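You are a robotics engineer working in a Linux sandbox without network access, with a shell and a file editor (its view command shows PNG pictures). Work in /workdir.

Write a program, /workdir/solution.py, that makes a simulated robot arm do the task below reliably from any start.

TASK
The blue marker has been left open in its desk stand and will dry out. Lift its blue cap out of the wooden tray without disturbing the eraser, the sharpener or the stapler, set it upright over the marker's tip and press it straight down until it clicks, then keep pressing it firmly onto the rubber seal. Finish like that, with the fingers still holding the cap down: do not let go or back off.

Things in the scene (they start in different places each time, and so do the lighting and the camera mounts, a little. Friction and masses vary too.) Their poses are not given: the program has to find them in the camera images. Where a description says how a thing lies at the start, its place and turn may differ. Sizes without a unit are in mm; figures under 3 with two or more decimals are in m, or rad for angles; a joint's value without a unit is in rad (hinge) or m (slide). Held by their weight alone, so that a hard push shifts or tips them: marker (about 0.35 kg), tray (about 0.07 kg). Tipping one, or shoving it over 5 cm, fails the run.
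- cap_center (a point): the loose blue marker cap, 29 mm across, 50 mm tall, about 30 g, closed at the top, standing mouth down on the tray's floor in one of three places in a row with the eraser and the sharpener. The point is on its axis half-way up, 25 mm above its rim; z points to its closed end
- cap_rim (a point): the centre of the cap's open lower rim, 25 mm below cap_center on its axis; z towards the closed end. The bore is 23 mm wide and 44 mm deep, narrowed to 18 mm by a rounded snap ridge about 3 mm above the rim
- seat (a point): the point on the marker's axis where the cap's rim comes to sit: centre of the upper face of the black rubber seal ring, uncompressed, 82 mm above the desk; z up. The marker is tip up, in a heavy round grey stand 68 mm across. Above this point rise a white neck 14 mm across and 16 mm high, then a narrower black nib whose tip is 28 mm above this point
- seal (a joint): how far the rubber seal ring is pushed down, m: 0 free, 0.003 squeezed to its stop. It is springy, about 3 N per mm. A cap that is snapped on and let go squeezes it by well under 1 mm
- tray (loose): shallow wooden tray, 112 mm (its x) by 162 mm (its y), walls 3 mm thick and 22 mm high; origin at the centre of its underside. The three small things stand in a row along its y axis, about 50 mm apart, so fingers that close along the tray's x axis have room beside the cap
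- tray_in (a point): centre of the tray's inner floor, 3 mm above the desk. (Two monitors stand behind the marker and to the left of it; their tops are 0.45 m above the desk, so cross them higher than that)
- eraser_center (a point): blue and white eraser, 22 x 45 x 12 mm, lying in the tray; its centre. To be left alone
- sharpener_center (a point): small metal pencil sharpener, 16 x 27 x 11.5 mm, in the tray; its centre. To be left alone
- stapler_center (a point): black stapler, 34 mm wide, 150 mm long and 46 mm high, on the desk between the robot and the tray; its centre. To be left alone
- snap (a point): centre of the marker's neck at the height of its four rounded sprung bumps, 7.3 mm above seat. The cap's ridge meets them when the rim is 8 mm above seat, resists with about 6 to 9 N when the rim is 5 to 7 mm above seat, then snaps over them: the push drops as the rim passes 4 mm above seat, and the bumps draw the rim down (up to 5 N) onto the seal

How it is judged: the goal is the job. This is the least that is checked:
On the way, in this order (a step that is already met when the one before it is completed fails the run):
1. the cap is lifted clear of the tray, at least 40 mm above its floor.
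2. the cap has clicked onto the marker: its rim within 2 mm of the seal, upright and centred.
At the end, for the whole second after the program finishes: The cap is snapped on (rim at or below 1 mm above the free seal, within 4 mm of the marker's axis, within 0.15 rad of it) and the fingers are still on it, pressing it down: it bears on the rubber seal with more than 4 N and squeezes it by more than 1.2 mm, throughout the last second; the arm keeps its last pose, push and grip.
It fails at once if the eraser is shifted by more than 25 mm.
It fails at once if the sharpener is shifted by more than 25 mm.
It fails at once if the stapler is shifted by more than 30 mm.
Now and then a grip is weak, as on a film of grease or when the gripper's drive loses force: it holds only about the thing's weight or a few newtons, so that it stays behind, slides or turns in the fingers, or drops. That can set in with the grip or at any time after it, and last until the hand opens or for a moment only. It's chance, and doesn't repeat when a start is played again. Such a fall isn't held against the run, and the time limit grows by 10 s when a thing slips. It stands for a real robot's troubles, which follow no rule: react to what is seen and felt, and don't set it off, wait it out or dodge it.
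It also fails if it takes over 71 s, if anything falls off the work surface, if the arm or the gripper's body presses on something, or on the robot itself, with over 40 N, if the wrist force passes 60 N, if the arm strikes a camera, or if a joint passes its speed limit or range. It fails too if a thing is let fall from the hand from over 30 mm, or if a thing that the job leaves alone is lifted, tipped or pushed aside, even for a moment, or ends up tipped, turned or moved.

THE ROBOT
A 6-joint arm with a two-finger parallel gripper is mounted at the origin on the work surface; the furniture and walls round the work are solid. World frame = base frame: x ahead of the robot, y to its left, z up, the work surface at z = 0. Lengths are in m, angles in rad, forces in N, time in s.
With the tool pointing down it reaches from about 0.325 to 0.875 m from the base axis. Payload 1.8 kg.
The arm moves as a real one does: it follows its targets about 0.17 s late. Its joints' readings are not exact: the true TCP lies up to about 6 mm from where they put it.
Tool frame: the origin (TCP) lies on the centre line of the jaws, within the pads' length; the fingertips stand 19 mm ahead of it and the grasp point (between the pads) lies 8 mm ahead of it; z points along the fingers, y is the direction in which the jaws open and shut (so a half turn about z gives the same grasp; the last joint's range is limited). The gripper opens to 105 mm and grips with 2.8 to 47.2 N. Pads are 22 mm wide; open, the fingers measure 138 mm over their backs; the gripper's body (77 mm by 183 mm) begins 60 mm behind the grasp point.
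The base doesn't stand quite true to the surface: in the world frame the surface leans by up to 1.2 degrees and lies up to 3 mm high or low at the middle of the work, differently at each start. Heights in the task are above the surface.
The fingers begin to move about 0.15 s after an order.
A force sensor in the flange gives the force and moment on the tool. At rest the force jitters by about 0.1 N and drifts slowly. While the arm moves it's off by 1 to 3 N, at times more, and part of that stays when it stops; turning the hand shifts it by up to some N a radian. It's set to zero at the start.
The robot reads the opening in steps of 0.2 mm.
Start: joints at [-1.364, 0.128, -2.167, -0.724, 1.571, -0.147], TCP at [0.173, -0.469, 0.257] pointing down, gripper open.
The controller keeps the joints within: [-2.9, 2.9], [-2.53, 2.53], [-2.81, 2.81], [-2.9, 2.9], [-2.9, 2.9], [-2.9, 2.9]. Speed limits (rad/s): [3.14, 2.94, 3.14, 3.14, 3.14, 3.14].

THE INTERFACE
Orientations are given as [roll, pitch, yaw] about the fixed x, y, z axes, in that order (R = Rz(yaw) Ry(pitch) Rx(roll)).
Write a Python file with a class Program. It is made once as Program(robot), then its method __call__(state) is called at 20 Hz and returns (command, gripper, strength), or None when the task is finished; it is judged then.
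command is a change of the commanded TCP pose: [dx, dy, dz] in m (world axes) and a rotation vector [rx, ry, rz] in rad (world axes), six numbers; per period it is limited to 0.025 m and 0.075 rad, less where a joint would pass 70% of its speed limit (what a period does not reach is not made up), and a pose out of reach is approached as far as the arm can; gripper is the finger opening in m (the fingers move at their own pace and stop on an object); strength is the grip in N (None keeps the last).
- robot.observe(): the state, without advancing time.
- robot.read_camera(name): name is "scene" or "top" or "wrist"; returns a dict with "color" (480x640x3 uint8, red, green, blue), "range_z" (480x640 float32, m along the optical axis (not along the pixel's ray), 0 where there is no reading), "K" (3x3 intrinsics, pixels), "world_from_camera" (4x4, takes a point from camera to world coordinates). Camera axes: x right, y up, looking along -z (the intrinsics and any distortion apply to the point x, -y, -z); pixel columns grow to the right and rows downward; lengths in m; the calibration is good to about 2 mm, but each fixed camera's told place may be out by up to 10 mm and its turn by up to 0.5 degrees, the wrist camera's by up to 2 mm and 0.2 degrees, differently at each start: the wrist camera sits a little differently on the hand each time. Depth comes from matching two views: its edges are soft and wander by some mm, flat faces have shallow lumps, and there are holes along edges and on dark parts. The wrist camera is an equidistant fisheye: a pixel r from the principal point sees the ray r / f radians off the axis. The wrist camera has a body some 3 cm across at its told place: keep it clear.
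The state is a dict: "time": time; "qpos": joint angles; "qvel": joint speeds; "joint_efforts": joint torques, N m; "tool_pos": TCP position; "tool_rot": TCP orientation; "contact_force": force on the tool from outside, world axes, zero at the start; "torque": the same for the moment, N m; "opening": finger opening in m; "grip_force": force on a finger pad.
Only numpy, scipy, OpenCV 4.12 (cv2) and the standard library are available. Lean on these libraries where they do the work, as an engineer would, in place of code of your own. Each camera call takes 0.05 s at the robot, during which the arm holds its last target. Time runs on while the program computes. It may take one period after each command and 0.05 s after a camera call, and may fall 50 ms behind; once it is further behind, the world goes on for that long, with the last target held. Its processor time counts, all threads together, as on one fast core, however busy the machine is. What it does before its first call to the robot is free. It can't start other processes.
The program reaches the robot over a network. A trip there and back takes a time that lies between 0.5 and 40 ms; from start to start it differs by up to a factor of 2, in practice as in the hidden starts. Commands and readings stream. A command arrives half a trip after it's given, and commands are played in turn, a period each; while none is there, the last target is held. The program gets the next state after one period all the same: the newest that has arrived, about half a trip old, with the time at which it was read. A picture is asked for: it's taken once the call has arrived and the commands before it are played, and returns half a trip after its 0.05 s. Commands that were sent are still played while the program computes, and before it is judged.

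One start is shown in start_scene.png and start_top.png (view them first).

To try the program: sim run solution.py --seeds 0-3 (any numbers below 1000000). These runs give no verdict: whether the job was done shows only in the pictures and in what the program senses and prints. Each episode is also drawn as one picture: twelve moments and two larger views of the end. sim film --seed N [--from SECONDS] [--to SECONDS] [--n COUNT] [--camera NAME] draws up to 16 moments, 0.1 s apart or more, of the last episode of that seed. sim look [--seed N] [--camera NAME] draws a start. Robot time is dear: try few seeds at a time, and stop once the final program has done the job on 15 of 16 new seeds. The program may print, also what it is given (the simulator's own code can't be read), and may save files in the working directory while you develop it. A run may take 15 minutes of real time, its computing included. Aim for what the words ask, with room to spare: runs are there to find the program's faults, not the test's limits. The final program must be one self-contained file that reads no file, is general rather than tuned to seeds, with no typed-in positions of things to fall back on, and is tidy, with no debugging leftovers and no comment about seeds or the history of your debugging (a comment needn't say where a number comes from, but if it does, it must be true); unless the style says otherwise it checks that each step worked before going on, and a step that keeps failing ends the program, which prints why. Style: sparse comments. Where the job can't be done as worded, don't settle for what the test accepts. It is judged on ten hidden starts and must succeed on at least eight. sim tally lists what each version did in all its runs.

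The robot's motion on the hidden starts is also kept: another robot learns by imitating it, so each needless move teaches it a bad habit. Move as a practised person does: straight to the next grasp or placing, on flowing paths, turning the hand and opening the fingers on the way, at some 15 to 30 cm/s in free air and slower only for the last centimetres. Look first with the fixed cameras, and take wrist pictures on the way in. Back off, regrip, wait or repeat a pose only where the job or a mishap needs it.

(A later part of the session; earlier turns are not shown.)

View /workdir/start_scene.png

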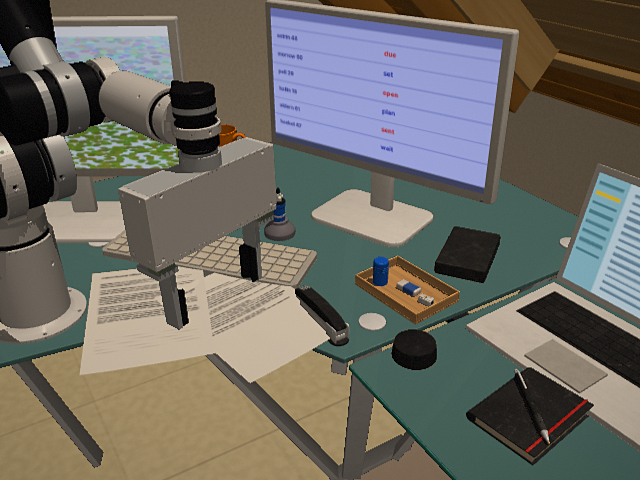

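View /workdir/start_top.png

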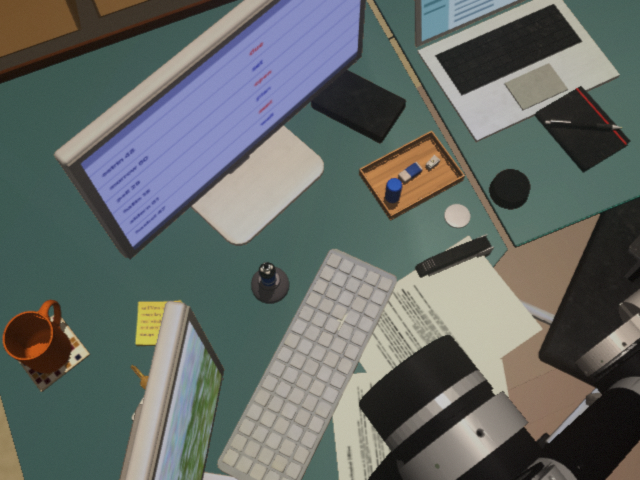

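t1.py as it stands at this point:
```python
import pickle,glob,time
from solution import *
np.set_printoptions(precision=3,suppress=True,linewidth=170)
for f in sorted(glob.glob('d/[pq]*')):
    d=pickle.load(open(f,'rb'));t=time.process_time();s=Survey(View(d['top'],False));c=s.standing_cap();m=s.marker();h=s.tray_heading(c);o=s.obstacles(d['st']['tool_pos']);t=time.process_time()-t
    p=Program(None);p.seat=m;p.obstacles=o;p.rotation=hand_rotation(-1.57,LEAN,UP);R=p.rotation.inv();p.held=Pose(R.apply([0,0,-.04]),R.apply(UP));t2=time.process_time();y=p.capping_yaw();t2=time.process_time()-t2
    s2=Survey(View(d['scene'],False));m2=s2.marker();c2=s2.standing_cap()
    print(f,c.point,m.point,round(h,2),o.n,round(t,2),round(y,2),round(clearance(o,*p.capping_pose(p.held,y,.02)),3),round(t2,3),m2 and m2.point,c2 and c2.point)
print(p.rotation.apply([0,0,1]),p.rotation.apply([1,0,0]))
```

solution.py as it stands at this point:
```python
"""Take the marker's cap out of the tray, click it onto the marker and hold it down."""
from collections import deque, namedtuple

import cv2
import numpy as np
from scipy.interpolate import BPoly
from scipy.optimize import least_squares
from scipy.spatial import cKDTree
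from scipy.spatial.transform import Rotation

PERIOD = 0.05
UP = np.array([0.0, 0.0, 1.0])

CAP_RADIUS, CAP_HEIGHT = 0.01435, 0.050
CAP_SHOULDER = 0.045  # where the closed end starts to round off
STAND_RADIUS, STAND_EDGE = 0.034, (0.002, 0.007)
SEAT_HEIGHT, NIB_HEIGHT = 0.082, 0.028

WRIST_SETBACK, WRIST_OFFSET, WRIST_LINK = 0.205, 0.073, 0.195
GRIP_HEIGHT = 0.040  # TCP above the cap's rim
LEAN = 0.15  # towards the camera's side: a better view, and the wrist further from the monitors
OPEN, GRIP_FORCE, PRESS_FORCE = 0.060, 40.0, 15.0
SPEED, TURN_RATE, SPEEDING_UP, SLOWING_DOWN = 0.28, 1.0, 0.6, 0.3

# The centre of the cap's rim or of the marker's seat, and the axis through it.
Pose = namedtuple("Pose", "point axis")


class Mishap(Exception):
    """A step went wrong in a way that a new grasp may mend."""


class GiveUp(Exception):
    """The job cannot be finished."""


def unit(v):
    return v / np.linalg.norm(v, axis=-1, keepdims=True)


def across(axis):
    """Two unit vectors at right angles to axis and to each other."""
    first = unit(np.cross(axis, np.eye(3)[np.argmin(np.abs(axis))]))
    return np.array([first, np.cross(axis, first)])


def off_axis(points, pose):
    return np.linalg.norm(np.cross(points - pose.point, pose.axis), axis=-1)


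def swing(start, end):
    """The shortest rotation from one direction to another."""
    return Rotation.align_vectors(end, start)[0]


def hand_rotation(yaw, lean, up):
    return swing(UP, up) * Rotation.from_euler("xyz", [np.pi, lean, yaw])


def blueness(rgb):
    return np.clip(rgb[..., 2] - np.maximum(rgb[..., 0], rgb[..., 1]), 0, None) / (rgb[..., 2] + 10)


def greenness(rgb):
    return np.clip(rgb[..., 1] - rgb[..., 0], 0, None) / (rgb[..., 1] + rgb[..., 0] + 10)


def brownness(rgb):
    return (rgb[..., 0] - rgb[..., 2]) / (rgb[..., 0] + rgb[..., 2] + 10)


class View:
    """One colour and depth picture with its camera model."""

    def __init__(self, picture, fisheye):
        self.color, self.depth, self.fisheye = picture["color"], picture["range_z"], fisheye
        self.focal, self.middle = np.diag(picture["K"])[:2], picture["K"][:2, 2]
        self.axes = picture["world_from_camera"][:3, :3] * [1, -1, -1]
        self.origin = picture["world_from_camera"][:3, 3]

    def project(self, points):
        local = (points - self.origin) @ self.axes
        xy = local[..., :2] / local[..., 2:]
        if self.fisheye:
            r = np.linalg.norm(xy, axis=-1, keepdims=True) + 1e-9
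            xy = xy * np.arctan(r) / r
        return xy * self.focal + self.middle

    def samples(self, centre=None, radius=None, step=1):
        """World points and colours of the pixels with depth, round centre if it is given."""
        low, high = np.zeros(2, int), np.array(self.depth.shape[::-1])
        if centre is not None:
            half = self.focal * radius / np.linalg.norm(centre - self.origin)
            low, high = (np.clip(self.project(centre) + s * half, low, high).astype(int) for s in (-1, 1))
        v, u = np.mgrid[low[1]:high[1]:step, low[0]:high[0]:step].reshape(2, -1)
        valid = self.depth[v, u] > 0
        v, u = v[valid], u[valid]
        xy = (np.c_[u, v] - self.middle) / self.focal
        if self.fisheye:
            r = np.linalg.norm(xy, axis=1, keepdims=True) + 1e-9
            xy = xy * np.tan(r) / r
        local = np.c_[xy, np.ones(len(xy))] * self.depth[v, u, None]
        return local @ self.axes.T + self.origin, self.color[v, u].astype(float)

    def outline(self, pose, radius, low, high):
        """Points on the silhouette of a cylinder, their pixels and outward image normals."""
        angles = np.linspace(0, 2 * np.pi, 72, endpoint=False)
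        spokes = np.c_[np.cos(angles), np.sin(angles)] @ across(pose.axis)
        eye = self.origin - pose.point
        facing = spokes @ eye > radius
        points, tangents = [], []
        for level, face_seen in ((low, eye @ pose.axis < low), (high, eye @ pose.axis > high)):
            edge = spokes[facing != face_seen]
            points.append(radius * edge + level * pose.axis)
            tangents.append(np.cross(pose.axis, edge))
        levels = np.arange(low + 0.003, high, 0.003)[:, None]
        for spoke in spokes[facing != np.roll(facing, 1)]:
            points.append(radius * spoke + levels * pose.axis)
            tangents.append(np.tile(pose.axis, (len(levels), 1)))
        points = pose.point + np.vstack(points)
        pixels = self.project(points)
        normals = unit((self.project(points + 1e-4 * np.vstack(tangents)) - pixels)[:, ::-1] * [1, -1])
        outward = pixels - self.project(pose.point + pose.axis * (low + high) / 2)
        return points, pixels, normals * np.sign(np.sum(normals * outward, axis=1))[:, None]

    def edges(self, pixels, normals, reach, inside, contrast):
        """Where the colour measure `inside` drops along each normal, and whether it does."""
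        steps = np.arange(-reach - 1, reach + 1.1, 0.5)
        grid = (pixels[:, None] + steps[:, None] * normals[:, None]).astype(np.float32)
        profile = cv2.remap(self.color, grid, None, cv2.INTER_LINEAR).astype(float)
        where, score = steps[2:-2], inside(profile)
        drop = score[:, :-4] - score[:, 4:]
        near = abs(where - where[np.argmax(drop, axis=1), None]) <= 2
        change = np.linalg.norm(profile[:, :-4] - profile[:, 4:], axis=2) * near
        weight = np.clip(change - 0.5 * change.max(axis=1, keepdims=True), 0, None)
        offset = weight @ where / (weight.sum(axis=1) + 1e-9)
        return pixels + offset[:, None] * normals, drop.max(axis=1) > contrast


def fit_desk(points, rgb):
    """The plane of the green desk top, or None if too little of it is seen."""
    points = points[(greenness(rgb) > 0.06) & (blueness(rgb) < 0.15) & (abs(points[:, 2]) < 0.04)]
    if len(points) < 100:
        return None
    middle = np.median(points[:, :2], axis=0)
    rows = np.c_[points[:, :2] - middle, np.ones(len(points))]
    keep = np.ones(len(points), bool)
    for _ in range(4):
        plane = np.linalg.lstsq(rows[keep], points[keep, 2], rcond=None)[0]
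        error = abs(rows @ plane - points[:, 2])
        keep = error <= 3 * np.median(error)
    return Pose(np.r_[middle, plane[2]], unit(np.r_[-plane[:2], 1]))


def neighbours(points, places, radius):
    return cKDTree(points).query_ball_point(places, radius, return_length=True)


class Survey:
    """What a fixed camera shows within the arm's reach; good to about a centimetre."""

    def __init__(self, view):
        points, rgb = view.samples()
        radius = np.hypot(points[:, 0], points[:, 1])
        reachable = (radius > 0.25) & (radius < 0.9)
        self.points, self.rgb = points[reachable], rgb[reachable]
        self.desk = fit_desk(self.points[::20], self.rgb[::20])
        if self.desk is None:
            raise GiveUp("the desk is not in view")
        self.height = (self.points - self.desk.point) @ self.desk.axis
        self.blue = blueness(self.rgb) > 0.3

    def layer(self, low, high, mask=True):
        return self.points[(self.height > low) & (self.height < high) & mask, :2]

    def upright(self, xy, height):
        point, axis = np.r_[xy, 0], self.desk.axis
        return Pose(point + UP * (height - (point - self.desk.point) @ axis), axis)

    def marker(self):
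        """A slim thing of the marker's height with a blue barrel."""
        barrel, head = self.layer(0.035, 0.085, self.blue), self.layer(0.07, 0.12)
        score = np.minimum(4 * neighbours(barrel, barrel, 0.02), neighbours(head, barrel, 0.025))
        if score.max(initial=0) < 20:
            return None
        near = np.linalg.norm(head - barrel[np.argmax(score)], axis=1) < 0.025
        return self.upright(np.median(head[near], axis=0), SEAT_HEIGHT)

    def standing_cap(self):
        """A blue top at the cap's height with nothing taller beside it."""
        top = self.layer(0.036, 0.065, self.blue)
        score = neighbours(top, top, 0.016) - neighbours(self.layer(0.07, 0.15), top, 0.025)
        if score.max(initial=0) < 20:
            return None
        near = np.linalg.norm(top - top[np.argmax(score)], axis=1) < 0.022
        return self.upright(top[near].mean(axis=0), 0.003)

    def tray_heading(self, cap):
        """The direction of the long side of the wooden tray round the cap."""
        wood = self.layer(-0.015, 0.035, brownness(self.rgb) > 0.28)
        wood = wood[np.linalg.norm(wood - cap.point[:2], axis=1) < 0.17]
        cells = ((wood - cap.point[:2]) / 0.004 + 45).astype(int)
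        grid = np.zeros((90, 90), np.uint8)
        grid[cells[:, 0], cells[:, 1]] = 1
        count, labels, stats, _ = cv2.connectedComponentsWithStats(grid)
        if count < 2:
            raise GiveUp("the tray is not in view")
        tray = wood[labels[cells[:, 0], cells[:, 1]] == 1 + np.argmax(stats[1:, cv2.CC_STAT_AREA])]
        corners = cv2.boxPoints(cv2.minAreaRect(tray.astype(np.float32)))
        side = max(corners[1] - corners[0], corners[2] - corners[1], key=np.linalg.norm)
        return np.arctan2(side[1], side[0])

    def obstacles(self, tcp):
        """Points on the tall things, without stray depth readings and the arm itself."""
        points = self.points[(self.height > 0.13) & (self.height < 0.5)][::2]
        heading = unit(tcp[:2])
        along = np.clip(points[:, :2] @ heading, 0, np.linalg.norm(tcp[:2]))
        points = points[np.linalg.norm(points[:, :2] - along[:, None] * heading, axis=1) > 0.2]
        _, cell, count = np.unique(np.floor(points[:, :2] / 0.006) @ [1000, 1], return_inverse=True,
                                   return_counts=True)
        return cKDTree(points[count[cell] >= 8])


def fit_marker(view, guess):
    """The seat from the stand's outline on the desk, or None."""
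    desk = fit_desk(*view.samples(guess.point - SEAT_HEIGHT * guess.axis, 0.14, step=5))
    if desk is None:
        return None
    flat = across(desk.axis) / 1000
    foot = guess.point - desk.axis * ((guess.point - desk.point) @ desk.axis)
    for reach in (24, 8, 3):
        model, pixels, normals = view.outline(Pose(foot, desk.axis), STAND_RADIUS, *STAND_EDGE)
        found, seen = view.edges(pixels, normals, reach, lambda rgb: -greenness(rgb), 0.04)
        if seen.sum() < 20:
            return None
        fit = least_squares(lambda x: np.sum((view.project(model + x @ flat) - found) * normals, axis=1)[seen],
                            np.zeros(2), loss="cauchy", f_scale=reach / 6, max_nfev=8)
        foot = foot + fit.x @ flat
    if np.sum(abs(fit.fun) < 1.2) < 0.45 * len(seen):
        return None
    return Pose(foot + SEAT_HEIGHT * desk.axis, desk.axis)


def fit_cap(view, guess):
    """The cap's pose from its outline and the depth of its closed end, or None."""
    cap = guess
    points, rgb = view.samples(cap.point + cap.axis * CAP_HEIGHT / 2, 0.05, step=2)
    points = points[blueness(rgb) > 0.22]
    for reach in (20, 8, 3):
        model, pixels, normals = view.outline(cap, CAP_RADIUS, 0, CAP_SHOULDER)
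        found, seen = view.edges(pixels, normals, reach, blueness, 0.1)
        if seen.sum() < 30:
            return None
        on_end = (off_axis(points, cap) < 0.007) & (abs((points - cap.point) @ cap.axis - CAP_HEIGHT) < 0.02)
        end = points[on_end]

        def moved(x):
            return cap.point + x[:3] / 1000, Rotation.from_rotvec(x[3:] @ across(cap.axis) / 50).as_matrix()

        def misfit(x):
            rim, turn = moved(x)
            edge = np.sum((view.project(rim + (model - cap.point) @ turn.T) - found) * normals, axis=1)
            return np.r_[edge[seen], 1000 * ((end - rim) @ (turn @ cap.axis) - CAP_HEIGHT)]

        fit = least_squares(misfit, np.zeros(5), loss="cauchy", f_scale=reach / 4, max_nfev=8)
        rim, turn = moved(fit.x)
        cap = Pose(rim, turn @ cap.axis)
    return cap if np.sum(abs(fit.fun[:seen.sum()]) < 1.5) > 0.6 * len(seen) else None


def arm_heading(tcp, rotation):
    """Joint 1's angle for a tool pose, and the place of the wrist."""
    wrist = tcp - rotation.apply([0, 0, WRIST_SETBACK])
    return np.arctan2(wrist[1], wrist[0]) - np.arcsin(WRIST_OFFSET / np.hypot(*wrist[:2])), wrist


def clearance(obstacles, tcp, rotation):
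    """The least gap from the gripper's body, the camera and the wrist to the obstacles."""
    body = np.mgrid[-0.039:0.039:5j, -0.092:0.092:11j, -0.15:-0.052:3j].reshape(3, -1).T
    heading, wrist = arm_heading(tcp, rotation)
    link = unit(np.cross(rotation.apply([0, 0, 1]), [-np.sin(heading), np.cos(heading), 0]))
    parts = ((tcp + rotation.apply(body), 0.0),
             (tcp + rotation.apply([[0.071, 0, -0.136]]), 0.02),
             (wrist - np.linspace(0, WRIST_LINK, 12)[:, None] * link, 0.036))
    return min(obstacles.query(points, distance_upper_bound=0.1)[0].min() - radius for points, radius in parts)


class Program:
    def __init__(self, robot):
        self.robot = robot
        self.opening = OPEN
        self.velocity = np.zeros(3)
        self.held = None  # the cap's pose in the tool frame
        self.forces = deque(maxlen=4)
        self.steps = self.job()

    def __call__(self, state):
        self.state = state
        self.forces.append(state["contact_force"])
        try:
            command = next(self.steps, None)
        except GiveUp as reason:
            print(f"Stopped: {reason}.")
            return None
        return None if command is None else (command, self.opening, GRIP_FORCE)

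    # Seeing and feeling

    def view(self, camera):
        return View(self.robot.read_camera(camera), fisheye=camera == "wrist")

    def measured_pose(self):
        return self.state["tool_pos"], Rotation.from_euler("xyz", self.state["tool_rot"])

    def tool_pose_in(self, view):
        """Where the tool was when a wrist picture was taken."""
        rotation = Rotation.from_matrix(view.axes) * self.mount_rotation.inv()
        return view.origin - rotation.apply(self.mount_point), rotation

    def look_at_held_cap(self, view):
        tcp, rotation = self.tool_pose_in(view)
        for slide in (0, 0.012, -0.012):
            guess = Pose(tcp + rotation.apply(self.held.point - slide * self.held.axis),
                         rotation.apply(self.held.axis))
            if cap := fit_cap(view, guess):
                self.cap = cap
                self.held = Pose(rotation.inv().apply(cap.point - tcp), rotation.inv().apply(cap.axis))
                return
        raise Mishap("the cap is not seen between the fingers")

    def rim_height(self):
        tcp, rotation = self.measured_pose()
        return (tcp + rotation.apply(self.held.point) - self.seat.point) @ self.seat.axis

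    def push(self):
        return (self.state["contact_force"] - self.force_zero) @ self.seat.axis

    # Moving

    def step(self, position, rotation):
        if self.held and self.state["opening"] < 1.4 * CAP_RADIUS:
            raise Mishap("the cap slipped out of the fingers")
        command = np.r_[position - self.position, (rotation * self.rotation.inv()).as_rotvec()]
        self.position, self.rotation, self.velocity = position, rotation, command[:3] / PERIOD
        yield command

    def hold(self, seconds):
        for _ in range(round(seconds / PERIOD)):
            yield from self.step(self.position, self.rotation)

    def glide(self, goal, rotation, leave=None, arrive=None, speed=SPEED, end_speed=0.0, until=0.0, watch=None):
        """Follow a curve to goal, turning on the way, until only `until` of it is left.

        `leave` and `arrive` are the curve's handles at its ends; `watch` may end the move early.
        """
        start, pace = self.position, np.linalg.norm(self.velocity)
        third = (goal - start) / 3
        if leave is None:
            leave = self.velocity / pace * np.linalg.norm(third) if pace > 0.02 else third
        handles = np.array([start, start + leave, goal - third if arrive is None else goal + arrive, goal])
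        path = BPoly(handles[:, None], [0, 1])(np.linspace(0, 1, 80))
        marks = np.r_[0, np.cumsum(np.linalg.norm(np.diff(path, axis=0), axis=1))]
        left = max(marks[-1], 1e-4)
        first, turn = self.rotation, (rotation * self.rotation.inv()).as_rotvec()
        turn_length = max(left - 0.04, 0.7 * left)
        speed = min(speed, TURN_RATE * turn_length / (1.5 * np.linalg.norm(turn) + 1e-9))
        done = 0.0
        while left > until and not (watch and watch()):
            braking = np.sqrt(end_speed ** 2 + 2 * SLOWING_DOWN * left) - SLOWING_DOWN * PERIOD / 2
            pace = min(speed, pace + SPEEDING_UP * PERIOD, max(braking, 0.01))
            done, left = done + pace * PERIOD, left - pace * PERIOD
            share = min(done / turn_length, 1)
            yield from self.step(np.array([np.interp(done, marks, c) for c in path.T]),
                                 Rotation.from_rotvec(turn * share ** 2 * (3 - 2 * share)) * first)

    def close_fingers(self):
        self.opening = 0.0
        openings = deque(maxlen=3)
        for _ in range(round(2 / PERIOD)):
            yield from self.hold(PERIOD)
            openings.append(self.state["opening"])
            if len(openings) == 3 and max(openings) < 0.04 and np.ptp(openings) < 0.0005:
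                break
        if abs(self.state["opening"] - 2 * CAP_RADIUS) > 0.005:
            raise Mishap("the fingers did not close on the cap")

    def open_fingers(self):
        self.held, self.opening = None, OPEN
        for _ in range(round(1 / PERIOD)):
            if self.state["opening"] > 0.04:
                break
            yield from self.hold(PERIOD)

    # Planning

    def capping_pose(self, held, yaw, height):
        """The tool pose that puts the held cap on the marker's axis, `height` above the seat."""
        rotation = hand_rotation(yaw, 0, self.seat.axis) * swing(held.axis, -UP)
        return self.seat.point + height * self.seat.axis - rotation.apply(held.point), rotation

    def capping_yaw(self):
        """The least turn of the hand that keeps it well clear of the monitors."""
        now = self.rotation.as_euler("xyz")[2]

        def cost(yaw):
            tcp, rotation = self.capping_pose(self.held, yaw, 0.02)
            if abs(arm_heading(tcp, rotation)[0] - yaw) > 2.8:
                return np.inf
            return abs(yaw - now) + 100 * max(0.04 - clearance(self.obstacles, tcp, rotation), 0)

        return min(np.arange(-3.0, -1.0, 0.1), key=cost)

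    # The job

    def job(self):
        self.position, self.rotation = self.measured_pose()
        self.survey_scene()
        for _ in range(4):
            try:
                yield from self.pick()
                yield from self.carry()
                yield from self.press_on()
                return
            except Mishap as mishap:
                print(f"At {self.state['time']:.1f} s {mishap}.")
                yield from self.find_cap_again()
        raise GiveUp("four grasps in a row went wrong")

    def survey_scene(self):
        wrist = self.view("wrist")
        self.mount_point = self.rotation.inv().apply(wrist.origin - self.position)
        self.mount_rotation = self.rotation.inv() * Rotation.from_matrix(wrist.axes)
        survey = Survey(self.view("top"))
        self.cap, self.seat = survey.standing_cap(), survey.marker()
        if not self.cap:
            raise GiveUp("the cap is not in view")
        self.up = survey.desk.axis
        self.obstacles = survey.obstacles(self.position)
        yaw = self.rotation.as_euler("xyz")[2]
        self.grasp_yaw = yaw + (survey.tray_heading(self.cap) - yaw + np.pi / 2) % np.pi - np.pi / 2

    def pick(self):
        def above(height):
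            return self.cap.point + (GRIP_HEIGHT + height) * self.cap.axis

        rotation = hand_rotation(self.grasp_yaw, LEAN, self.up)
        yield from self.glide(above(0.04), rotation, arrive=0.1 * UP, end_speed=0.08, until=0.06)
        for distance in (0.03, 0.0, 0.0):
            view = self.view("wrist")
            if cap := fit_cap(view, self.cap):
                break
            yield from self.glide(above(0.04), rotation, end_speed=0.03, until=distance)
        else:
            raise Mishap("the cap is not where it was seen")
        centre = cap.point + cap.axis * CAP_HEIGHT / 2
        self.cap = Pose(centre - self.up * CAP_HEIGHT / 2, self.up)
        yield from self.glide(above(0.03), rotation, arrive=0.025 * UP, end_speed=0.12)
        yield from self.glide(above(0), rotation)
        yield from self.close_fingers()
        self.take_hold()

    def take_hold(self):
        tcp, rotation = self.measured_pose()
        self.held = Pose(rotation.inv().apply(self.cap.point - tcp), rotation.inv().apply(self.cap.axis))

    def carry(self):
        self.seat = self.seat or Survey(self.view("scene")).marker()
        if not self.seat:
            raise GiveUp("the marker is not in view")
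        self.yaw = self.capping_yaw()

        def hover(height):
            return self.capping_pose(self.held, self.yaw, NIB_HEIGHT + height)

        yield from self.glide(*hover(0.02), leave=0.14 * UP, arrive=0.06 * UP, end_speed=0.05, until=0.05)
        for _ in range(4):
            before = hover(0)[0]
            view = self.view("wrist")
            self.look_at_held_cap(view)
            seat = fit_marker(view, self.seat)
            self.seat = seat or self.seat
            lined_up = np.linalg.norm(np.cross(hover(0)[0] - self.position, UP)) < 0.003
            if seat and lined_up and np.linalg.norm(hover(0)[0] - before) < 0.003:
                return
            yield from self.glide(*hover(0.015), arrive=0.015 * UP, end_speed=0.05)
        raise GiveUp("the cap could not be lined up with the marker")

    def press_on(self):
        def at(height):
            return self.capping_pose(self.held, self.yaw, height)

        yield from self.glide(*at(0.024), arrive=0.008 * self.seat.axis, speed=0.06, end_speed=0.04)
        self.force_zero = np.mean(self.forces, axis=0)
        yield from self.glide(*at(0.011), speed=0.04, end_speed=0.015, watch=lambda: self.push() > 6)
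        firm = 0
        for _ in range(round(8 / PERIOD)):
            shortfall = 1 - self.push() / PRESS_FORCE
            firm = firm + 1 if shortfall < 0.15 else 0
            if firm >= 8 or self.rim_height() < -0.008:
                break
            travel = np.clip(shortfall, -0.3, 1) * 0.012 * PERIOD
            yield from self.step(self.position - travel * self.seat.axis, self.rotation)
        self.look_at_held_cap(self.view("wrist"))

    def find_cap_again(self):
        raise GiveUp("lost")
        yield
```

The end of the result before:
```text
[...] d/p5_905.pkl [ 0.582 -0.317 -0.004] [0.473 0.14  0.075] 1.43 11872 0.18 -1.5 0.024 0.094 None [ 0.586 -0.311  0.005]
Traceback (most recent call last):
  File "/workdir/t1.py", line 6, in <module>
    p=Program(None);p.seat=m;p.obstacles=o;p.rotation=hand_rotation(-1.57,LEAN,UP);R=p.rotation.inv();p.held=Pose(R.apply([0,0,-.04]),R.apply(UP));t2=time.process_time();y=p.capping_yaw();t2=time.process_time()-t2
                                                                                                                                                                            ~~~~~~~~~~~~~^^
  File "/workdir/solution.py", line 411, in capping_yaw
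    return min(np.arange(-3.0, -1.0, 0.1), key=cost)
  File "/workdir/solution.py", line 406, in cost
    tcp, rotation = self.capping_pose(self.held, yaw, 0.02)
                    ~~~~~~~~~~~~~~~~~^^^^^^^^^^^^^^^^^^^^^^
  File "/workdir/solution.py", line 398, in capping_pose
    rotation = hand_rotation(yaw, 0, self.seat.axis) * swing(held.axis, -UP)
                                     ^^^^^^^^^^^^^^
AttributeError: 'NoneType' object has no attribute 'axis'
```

```bash
cd /workdir; cat > t2.py <<'E'
import pickle,glob,time
from solution import *
np.set_printoptions(precision=3,suppress=True,linewidth=170)
o=[]
for f in sorted(glob.glob('d/[pq]*')):
    d=pickle.load(open(f,'rb'));s=Survey(View(d['top'],False))
    barrel, head = s.layer(0.035, 0.085, s.blue), s.layer(0.07, 0.12)
    k=barrel[:,1]>-.14;barrel=barrel[k];a,b=neighbours(barrel, barrel, 0.02), neighbours(head, barrel, 0.025);print(f,a.max(initial=0),b.max(initial=0),s.marker())
    if 'q' in f:
        P=View(d['top'],False);p,c=P.samples();im=np.zeros((480,640),'u1');im[P.depth>0]=np.clip(p[:,2]/.14*255,1,255);h=cv2.applyColorMap(im,cv2.COLORMAP_TURBO);h[im==0]=0
        o.append(cv2.resize(np.vstack([d['top']['color'][210:390,160:340,::-1],h[210:390,160:340]]),None,fx=2.5,fy=2.5,interpolation=0))
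cv2.imwrite('z.png',np.hstack(o))
E
python3 t2.py
```

View /workdir/z.png

```text
d/p0_865.pkl 45 158 Pose(point=array([0.478, 0.075, 0.09 ]), axis=array([ 0.003, -0.011,  1.   ]))
d/p1_869.pkl 49 188 Pose(point=array([0.532, 0.107, 0.088]), axis=array([-0.003, -0.018,  1.   ]))
d/p2_867.pkl 45 103 Pose(point=array([0.496, 0.076, 0.079]), axis=array([ 0.02 , -0.005,  1.   ]))
d/p3_868.pkl 45 205 Pose(point=array([0.519, 0.06 , 0.082]), axis=array([-0.016,  0.002,  1.   ]))
d/p4_907.pkl 46 121 Pose(point=array([0.541, 0.009, 0.075]), axis=array([ 0.001, -0.017,  1.   ]))
d/p5_905.pkl 41 146 Pose(point=array([0.473, 0.14 , 0.075]), axis=array([0.017, 0.004, 1.   ]))
d/q10_1646.pkl 1 117 None
d/q7_1644.pkl 36 168 Pose(point=array([0.435, 0.131, 0.08 ]), axis=array([-0.004,  0.02 ,  1.   ]))
d/q8_1643.pkl 59 106 Pose(point=array([0.604, 0.145, 0.086]), axis=array([-0.017,  0.006,  1.   ]))
d/q9_1650.pkl 47 159 Pose(point=array([0.482, 0.123, 0.078]), axis=array([-0.014, -0.004,  1.   ]))
```

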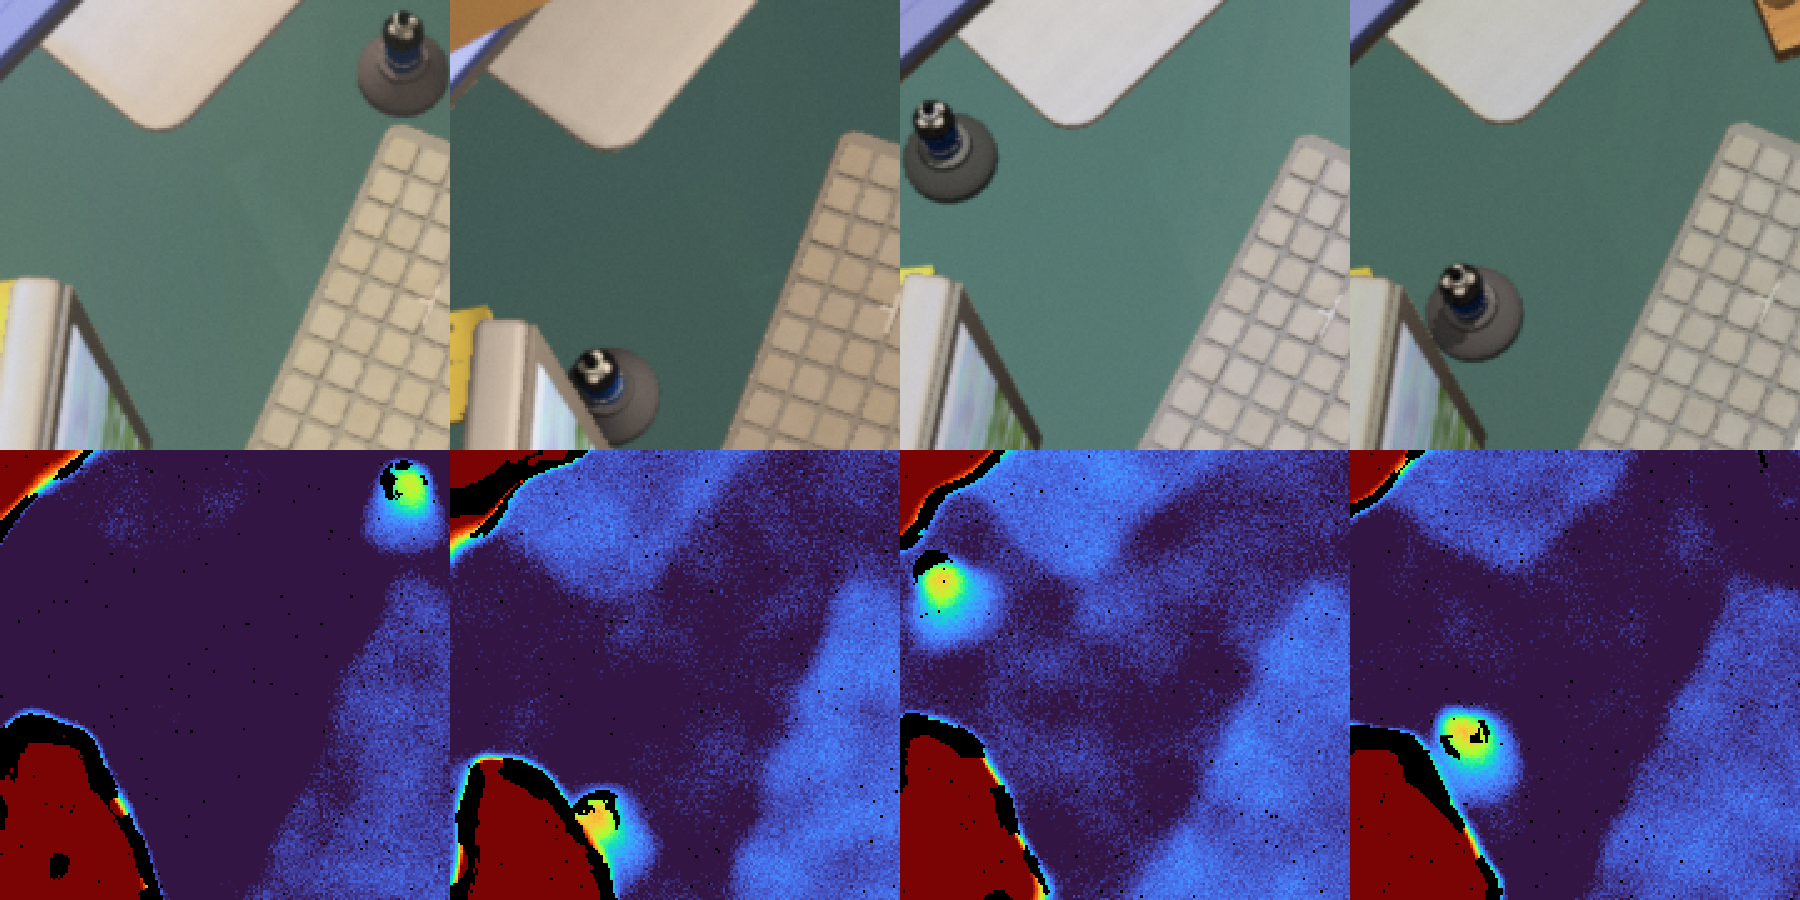

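```bash
cd /workdir; python3 - <<'E'
s=open('solution.py').read()
s=s.replace("blueness(self.rgb) > 0.3","blueness(self.rgb) > 0.18")
s=s.replace('''        return cKDTree(points[count[cell] >= 8])''','''        points = points[count[cell] >= 8]
        _, one_each = np.unique(np.floor(points / [0.006, 0.006, 0.02]) @ [1e6, 1e3, 1], return_index=True)
        return cKDTree(points[one_each])''')
open('solution.py','w').write(s)
E
cat >> t1.py <<'E'
ims=[]
for f in ('d/q8_1643.pkl','d/q7_1644.pkl'):
    d=pickle.load(open(f,'rb'));s=Survey(View(d['top'],False));p.seat=m=s.marker();o=s.obstacles(d['st']['tool_pos'])
    print([(round(y,1),round(clearance(o,*p.capping_pose(p.held,y,.02))*1000)) for y in np.arange(-3,-1,.1).tolist()])
    im=np.full((900,900,3),255,'u1')
    for x,y,z in o.data: cv2.circle(im,(int((.4-y)*1500),int((.8-x)*1500)),1,(0,0,0))
    cv2.circle(im,(int((.4-m.point[1])*1500),int((.8-m.point[0])*1500)),51,(0,0,255))
    for g in range(0,900,75): im[g,::4]=128;im[::4,g]=128
    ims.append(im)
cv2.imwrite('h.png',np.hstack(ims))
E
python3 t1.py
```

View /workdir/h.png

```text
d/p0_865.pkl [ 0.599 -0.201  0.008] [0.478 0.075 0.09 ] -1.48 2854 0.28 -1.6 0.049 0.064 None [ 0.592 -0.209  0.015]
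d/p1_869.pkl [ 0.573 -0.271  0.002] [0.532 0.107 0.088] 1.38 2454 0.28 -2.2 0.039 0.079 None [ 0.559 -0.268  0.001]
d/p2_867.pkl [ 0.586 -0.281 -0.004] [0.496 0.076 0.079] 1.52 2168 0.3 -1.6 0.046 0.097 None [ 0.598 -0.302  0.005]
d/p3_868.pkl [ 0.593 -0.299  0.005] [0.519 0.06  0.082] 1.44 1199 0.26 -1.6 0.039 0.081 None [ 0.592 -0.289 -0.004]
d/p4_907.pkl [ 0.577 -0.266 -0.009] [0.541 0.009 0.075] 1.39 2740 0.28 -1.6 0.037 0.082 [0.537 0.015 0.083] [ 0.584 -0.265 -0.001]
d/p5_905.pkl [ 0.582 -0.317 -0.004] [0.473 0.14  0.075] 1.43 1879 0.27 -1.5 0.024 0.062 None [ 0.585 -0.312  0.005]
d/q10_1646.pkl [ 0.591 -0.303 -0.006] [ 0.548 -0.13   0.072] -1.45 2601 0.3 -1.6 0.077 0.113 [ 0.569 -0.133  0.075] [ 0.599 -0.307 -0.004]
d/q7_1644.pkl [ 0.569 -0.254  0.009] [0.435 0.131 0.08 ] -1.37 1072 0.21 -1.2 0.013 0.033 None [ 0.573 -0.255  0.013]
d/q8_1643.pkl [ 0.582 -0.278  0.009] [0.604 0.145 0.086] 1.43 2096 0.22 -1.8 0.002 0.062 [0.619 0.141 0.081] [ 0.58  -0.293  0.006]
d/q9_1650.pkl [ 0.619 -0.199 -0.   ] [0.482 0.123 0.078] 1.46 1838 0.26 -1.2 0.03 0.081 None [ 0.622 -0.189 -0.   ]
[-0.     0.149 -0.989] [ 0.001 -0.989 -0.149]
[(-3.0, 2), (-2.9, 2), (-2.8, 3), (-2.7, 1), (-2.6, 2), (-2.5, 2), (-2.4, 2), (-2.3, 1), (-2.2, 2), (-2.1, 2), (-2.0, 2), (-1.9, 2), (-1.8, 2), (-1.7, -1), (-1.6, -3), (-1.5, -6), (-1.4, -8), (-1.3, -11), (-1.2, -13), (-1.1, -16)]
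[(-3.0, -9), (-2.9, -7), (-2.8, -4), (-2.7, -2), (-2.6, 0), (-2.5, 2), (-2.4, 2), (-2.3, 7), (-2.2, 4), (-2.1, 5), (-2.0, 5), (-1.9, 5), (-1.8, 5), (-1.7, 7), (-1.6, 2), (-1.5, 4), (-1.4, 3), (-1.3, 11), (-1.2, 13), (-1.1, 12)]
```

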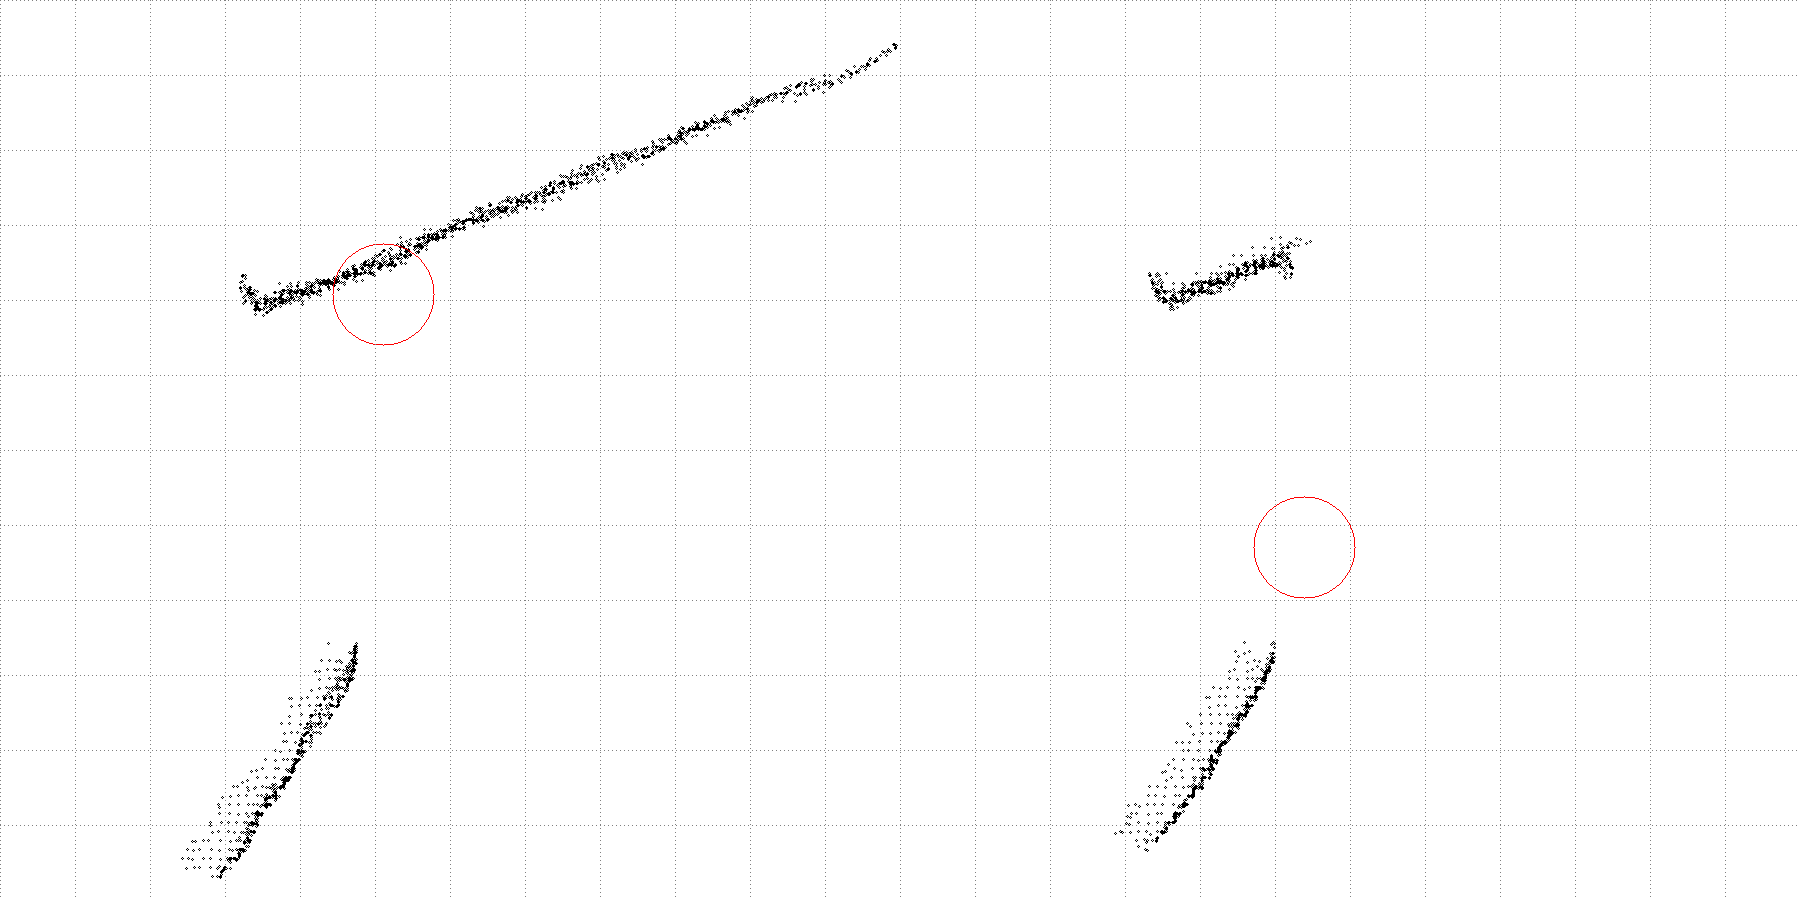

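```bash
cd /workdir; python3 - <<'E'
s=open('solution.py').read()
def between(a,b,new):
    global s
    i=s.index(a);j=s.index(b,i);s=s[:i]+new+s[j:]
between("GRIP_HEIGHT =","OPEN,",'''JOINT_6_RANGE = 2.8
GRASP_POINT = np.array([0.0, 0.0, 0.008])
GRIP_HEIGHT = 0.033  # of the grasp point above the cap's rim
LEANS = (0.15, 0.3, 0.45, 0.6)  # of the hand, towards its camera's side
MONITOR_SPAN = (0.12, 0.45)
''')
between("    def obstacles(self, tcp)","def fit_marker",'''    def tall_things(self, tcp):
        """The footprint of the tall things, without stray depth readings and the arm itself."""
        points = self.layer(0.13, 0.5)
        _, first, count = np.unique(np.floor(points / 0.006) @ [1000, 1], return_index=True, return_counts=True)
        points, heading = points[first[count >= 16]], unit(tcp[:2])
        along = np.clip(points @ heading, 0, np.linalg.norm(tcp[:2]))
        return points[np.linalg.norm(points - along[:, None] * heading, axis=1) > 0.2]


''')
between("def arm_heading","class Program",'''def wrist_link(tcp, axes):
    """The place of the wrist and the direction of the link that carries it."""
    wrist = tcp - WRIST_SETBACK * axes[:, 2]
    heading = np.arctan2(wrist[1], wrist[0]) - np.arcsin(WRIST_OFFSET / np.hypot(*wrist[:2]))
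    return wrist, unit(np.cross(axes[:, 2], [-np.sin(heading), np.cos(heading), 0]))


def joint_6(tcp, rotation):
    axes = rotation.as_matrix()
    link = wrist_link(tcp, axes)[1] @ axes
    return -np.arctan2(link[1], link[0])


def clearance(obstacles, tcp, rotation):
    """The least gap from the gripper's body, the camera and the wrist link to the obstacle points."""
    axes = rotation.as_matrix()
    local = (obstacles - tcp) @ axes
    beyond = abs(local - [0, 0, -0.105]) - [0.039, 0.092, 0.053]
    body = np.linalg.norm(np.maximum(beyond, 0), axis=1) + np.minimum(beyond.max(axis=1), 0)
    camera = np.linalg.norm(local - [0.071, 0, -0.136], axis=1) - 0.02
    wrist, link = wrist_link(tcp, axes)
    along = np.clip((obstacles - wrist) @ link, -WRIST_LINK, 0)
    arm = np.linalg.norm(obstacles - wrist - along[:, None] * link, axis=1) - 0.036
    return np.min([body, camera, arm], initial=1.0)


def grasp_pose(cap, rotation, back_off=0.0):
    return cap.point + GRIP_HEIGHT * cap.axis + back_off * UP - rotation.apply(GRASP_POINT), rotation


def in_tool_frame(pose, tcp, rotation):
    return Pose(rotation.inv().apply(pose.point - tcp), rotation.inv().apply(pose.axis))


''')
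s=s.replace("self.held = Pose(rotation.inv().apply(cap.point - tcp), rotation.inv().apply(cap.axis))","self.held = in_tool_frame(cap, tcp, rotation)")
s=s.replace("turn_length = max(left - 0.04, 0.7 * left)","turn_length = max(left - 0.1, 0.7 * left)")
between("    def capping_yaw","    # The job",'''    def plan_grasp(self, yaw):
        """The least lean and turn of the hand that keep it well clear of the monitors at the marker."""
        nearby = self.obstacles[np.linalg.norm((self.obstacles - self.seat.point)[:, :2], axis=1) < 0.25]
        options = sorted((3 * lean + abs(end_yaw - yaw), lean, end_yaw)
                         for lean in LEANS for end_yaw in yaw + np.arange(-1.5, 0.5, 0.1))
        least = np.inf
        for effort, lean, end_yaw in options:
            if effort >= least:
                break
            rotation = hand_rotation(yaw, lean, self.up)
            pose = self.capping_pose(in_tool_frame(self.cap, *grasp_pose(self.cap, rotation)), end_yaw, 0)
            cost = effort + 100 * max(0.03 - clearance(nearby, *pose), 0)
            if cost < least and abs(joint_6(*pose)) < JOINT_6_RANGE:
                least, self.grasp_rotation, self.yaw = cost, rotation, end_yaw

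''')
s=s.replace("        self.survey_scene()\n","        yield from self.survey_scene()\n")
between('''        survey = Survey(self.view("top"))''','''        def hover''','''        top, scene = Survey(self.view("top")), Survey(self.view("scene"))
        from_top, from_scene = top.standing_cap(), scene.standing_cap()
        survey, self.cap = (top, from_top) if from_top else (scene, from_scene)
        if not self.cap:
            raise GiveUp("the cap is not in view")
        self.up = survey.desk.axis
        yaw = self.rotation.as_euler("xyz")[2]
        yaw += (survey.tray_heading(self.cap) - yaw + np.pi / 2) % np.pi - np.pi / 2

        seen = top.tall_things(self.position)
        shift = (from_top.point - from_scene.point)[:2] if from_top and from_scene else 0
        more = scene.tall_things(self.position) + shift
        footprint = np.vstack([seen, more[neighbours(seen, more, 0.04) == 0]])
        self.obstacles = np.vstack([np.c_[footprint, np.full(len(footprint), z)]
                                    for z in np.linspace(*MONITOR_SPAN, 12)])

        self.seat = top.marker() or scene.marker()
        if not self.seat:  # the hand may be hiding it
            yield from self.glide(*grasp_pose(self.cap, hand_rotation(yaw, LEANS[0], self.up), 0.12), until=0.1)
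            self.seat = Survey(self.view("scene")).marker()
        if not self.seat:
            raise GiveUp("the marker is not in view")
        self.plan_grasp(yaw)

    def pick(self):
        def above(height):
            return grasp_pose(self.cap, self.grasp_rotation, height)

        yield from self.glide(*above(0.04), arrive=0.1 * UP, end_speed=0.08, until=0.06)
        for distance in (0.03, 0.0, 0.0):
            if cap := fit_cap(self.view("wrist"), self.cap):
                break
            yield from self.glide(*above(0.04), end_speed=0.03, until=distance)
        else:
            raise Mishap("the cap is not where it was seen")
        cap = Pose(cap.point + (cap.axis - self.up) * CAP_HEIGHT / 2, self.up)
        if not self.calibrated:  # the fixed camera is out by about as much at the marker as at the cap
            error, self.calibrated = cap.point - self.cap.point, True
            self.seat, self.obstacles = Pose(self.seat.point + error, self.seat.axis), self.obstacles + error
        self.cap = cap
        yield from self.glide(*above(0.03), arrive=0.025 * UP, end_speed=0.12)
        yield from self.glide(*above(0))
        yield from self.close_fingers()
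        self.held = in_tool_frame(self.cap, *self.measured_pose())

    def carry(self):
''')
s=s.replace("        self.forces = deque(maxlen=4)","        self.calibrated = False\n        self.forces = deque(maxlen=4)")
open('solution.py','w').write(s)
E
cat > t1.py <<'E'
import pickle,glob,time
from solution import *
np.set_printoptions(precision=3,suppress=True,linewidth=170)
ims=[]
for f in sorted(glob.glob('d/[pq]*')):
    d=pickle.load(open(f,'rb'))
    class R: read_camera=lambda s,n:d[n]
    p=Program(R());t=time.process_time();p(d['st']);t=time.process_time()-t
    pose=p.capping_pose(in_tool_frame(p.cap,*grasp_pose(p.cap,p.grasp_rotation)),p.yaw,0)
    print(f,p.seat.point,p.grasp_rotation.as_euler('xyz'),round(p.yaw,2),round(clearance(p.obstacles,*pose),3),round(joint_6(*pose),2),round(t,2),len(p.obstacles))
    im=np.full((360,360,3),255,'u1')
    for x,y,z in p.obstacles: cv2.circle(im,(int((.5-y)*300),int((.95-x)*300)),0,(0,0,0))
    cv2.circle(im,(int((.5-p.seat.point[1])*300),int((.95-p.seat.point[0])*300)),10,(0,0,255));ims.append(im)
cv2.imwrite('h.png',np.vstack([np.hstack(ims[:5]),np.hstack(ims[5:])]))
print(joint_6(d['st']['tool_pos'],Rotation.from_euler('xyz',d['st']['tool_rot'])))
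E
python3 t1.py; touch verbose; sim run dev.py --seeds 0,4
```

View /workdir/h.png

```text
d/p0_865.pkl [0.478 0.075 0.09 ] [ 3.139  0.162 -1.483] -1.48 0.055 1.41 0.55 4884
d/p1_869.pkl [0.532 0.107 0.088] [ 3.141  0.168 -1.758] -2.16 0.03 2.17 0.58 4392
d/p2_867.pkl [0.496 0.076 0.079] [ 3.121  0.154 -1.622] -1.62 0.048 1.56 0.54 4296
d/p3_868.pkl [0.519 0.06  0.082] [-3.125  0.151 -1.698] -1.7 0.035 1.62 0.54 4524
d/p4_907.pkl [0.541 0.009 0.075] [ 3.138  0.167 -1.756] -1.76 0.032 1.57 0.55 4512
d/p5_905.pkl [0.473 0.14  0.075] [ 3.125  0.294 -1.717] -1.31 0.034 1.32 0.61 3768
d/q10_1646.pkl [ 0.548 -0.13   0.072] [ 3.12   0.143 -1.452] -1.45 0.074 1.04 0.51 5352
d/q7_1644.pkl [0.435 0.131 0.08 ] [-3.141  0.28  -1.372] -1.07 0.029 1.07 0.6 5100
d/q8_1643.pkl [0.604 0.145 0.086] [-3.12   0.597 -1.702] -2.61 0.014 2.71 0.8 4368
d/q9_1650.pkl [0.482 0.123 0.078] [-3.128  0.155 -1.683] -1.28 0.031 1.32 0.55 4092
-0.14649627732845022
seed 0: ran (5.48 s)
  peaks (forces smoothed over 0.04 s; joint_speed as a share of its limit): {'wrist_N': 1.49, 'joint_speed': 0.24}
  printed:
    At 4.2 s the cap slipped out of the fingers.
    Stopped: lost.
    log 7925 t 4.2 yaw -1.4829857349395739 q [-0.47  0.74 -1.85 -0.94  1.7   1.01]
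    fit_cap 3 2.23 [ 0.5988 -0.2006  0.0076] [-1.6403  3.3071 -2.3561] [-0.0037 -0.0242  0.9997] 0.028
seed 4: ran (10.55 s)
  peaks (forces smoothed over 0.04 s; joint_speed as a share of its limit): {'wrist_N': 17.98, 'joint_speed': 0.3}
  printed:
    log 9178 t 9.2 yaw -1.3124929745965663 q [-0.01  0.48 -2.28 -1.08  1.91  1.28]
    fit_cap 3 2.04 [ 0.5823 -0.3175 -0.0038] [10.8985  4.709   6.415 ] [0.0191 0.0391 0.9991] 0.048
    fit_cap 4 5.53 [0.5058 0.0721 0.1576] [ 1.1789 -0.4924 -0.6427] [-0.0073  0.068   0.9977] 0.044
    fit_marker 4 5.53 [0.4844 0.1457 0.0817] [-2.0714 -8.4576  0.6662] [ 0.0149 -0.0013  0.9999] 0.02
    fit_cap 5 6.07 [0.4851 0.1333 0.1346] [ 0.0049 -0.1452  0.0356] [0.0131 0.0005 0.9999] 0.02
    fit_marker 5 6.07 [0.4823 0.1372 0.0824] [ 0.0058  0.2534 -0.2773] [0.0149 0.     0.9999] 0.008
    fit_cap 6 9.15 [0.485  0.1368 0.079 ] [ 0.3078 -1.0811  0.186 ] [-0.0038  0.0395  0.9992] 0.048
    END push 17.4 rim(kin) -2.9 seen [ 2.9 -1.7 -2.9] tilt 0.044 F [-4.4  0.7 17.5] clear 0.046
    12.1:-0 11.0:-0 10.2:0 9.1:0 7.8:2 7.1:7 6.4:8 5.6:8 4.9:7 4.1:5 3.3:2 1.6:-3 0.2:-1 -0.3:1 -0.9:3 -1.6:5 -2.6:7 -2.9:13 -3.0:16 -3.1:17 -3.1:18
seed 0 drawn, picture: /workdir/pics/film_14_0.png
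seed 4 drawn, picture: /workdir/pics/film_14_4.png
2 run
```

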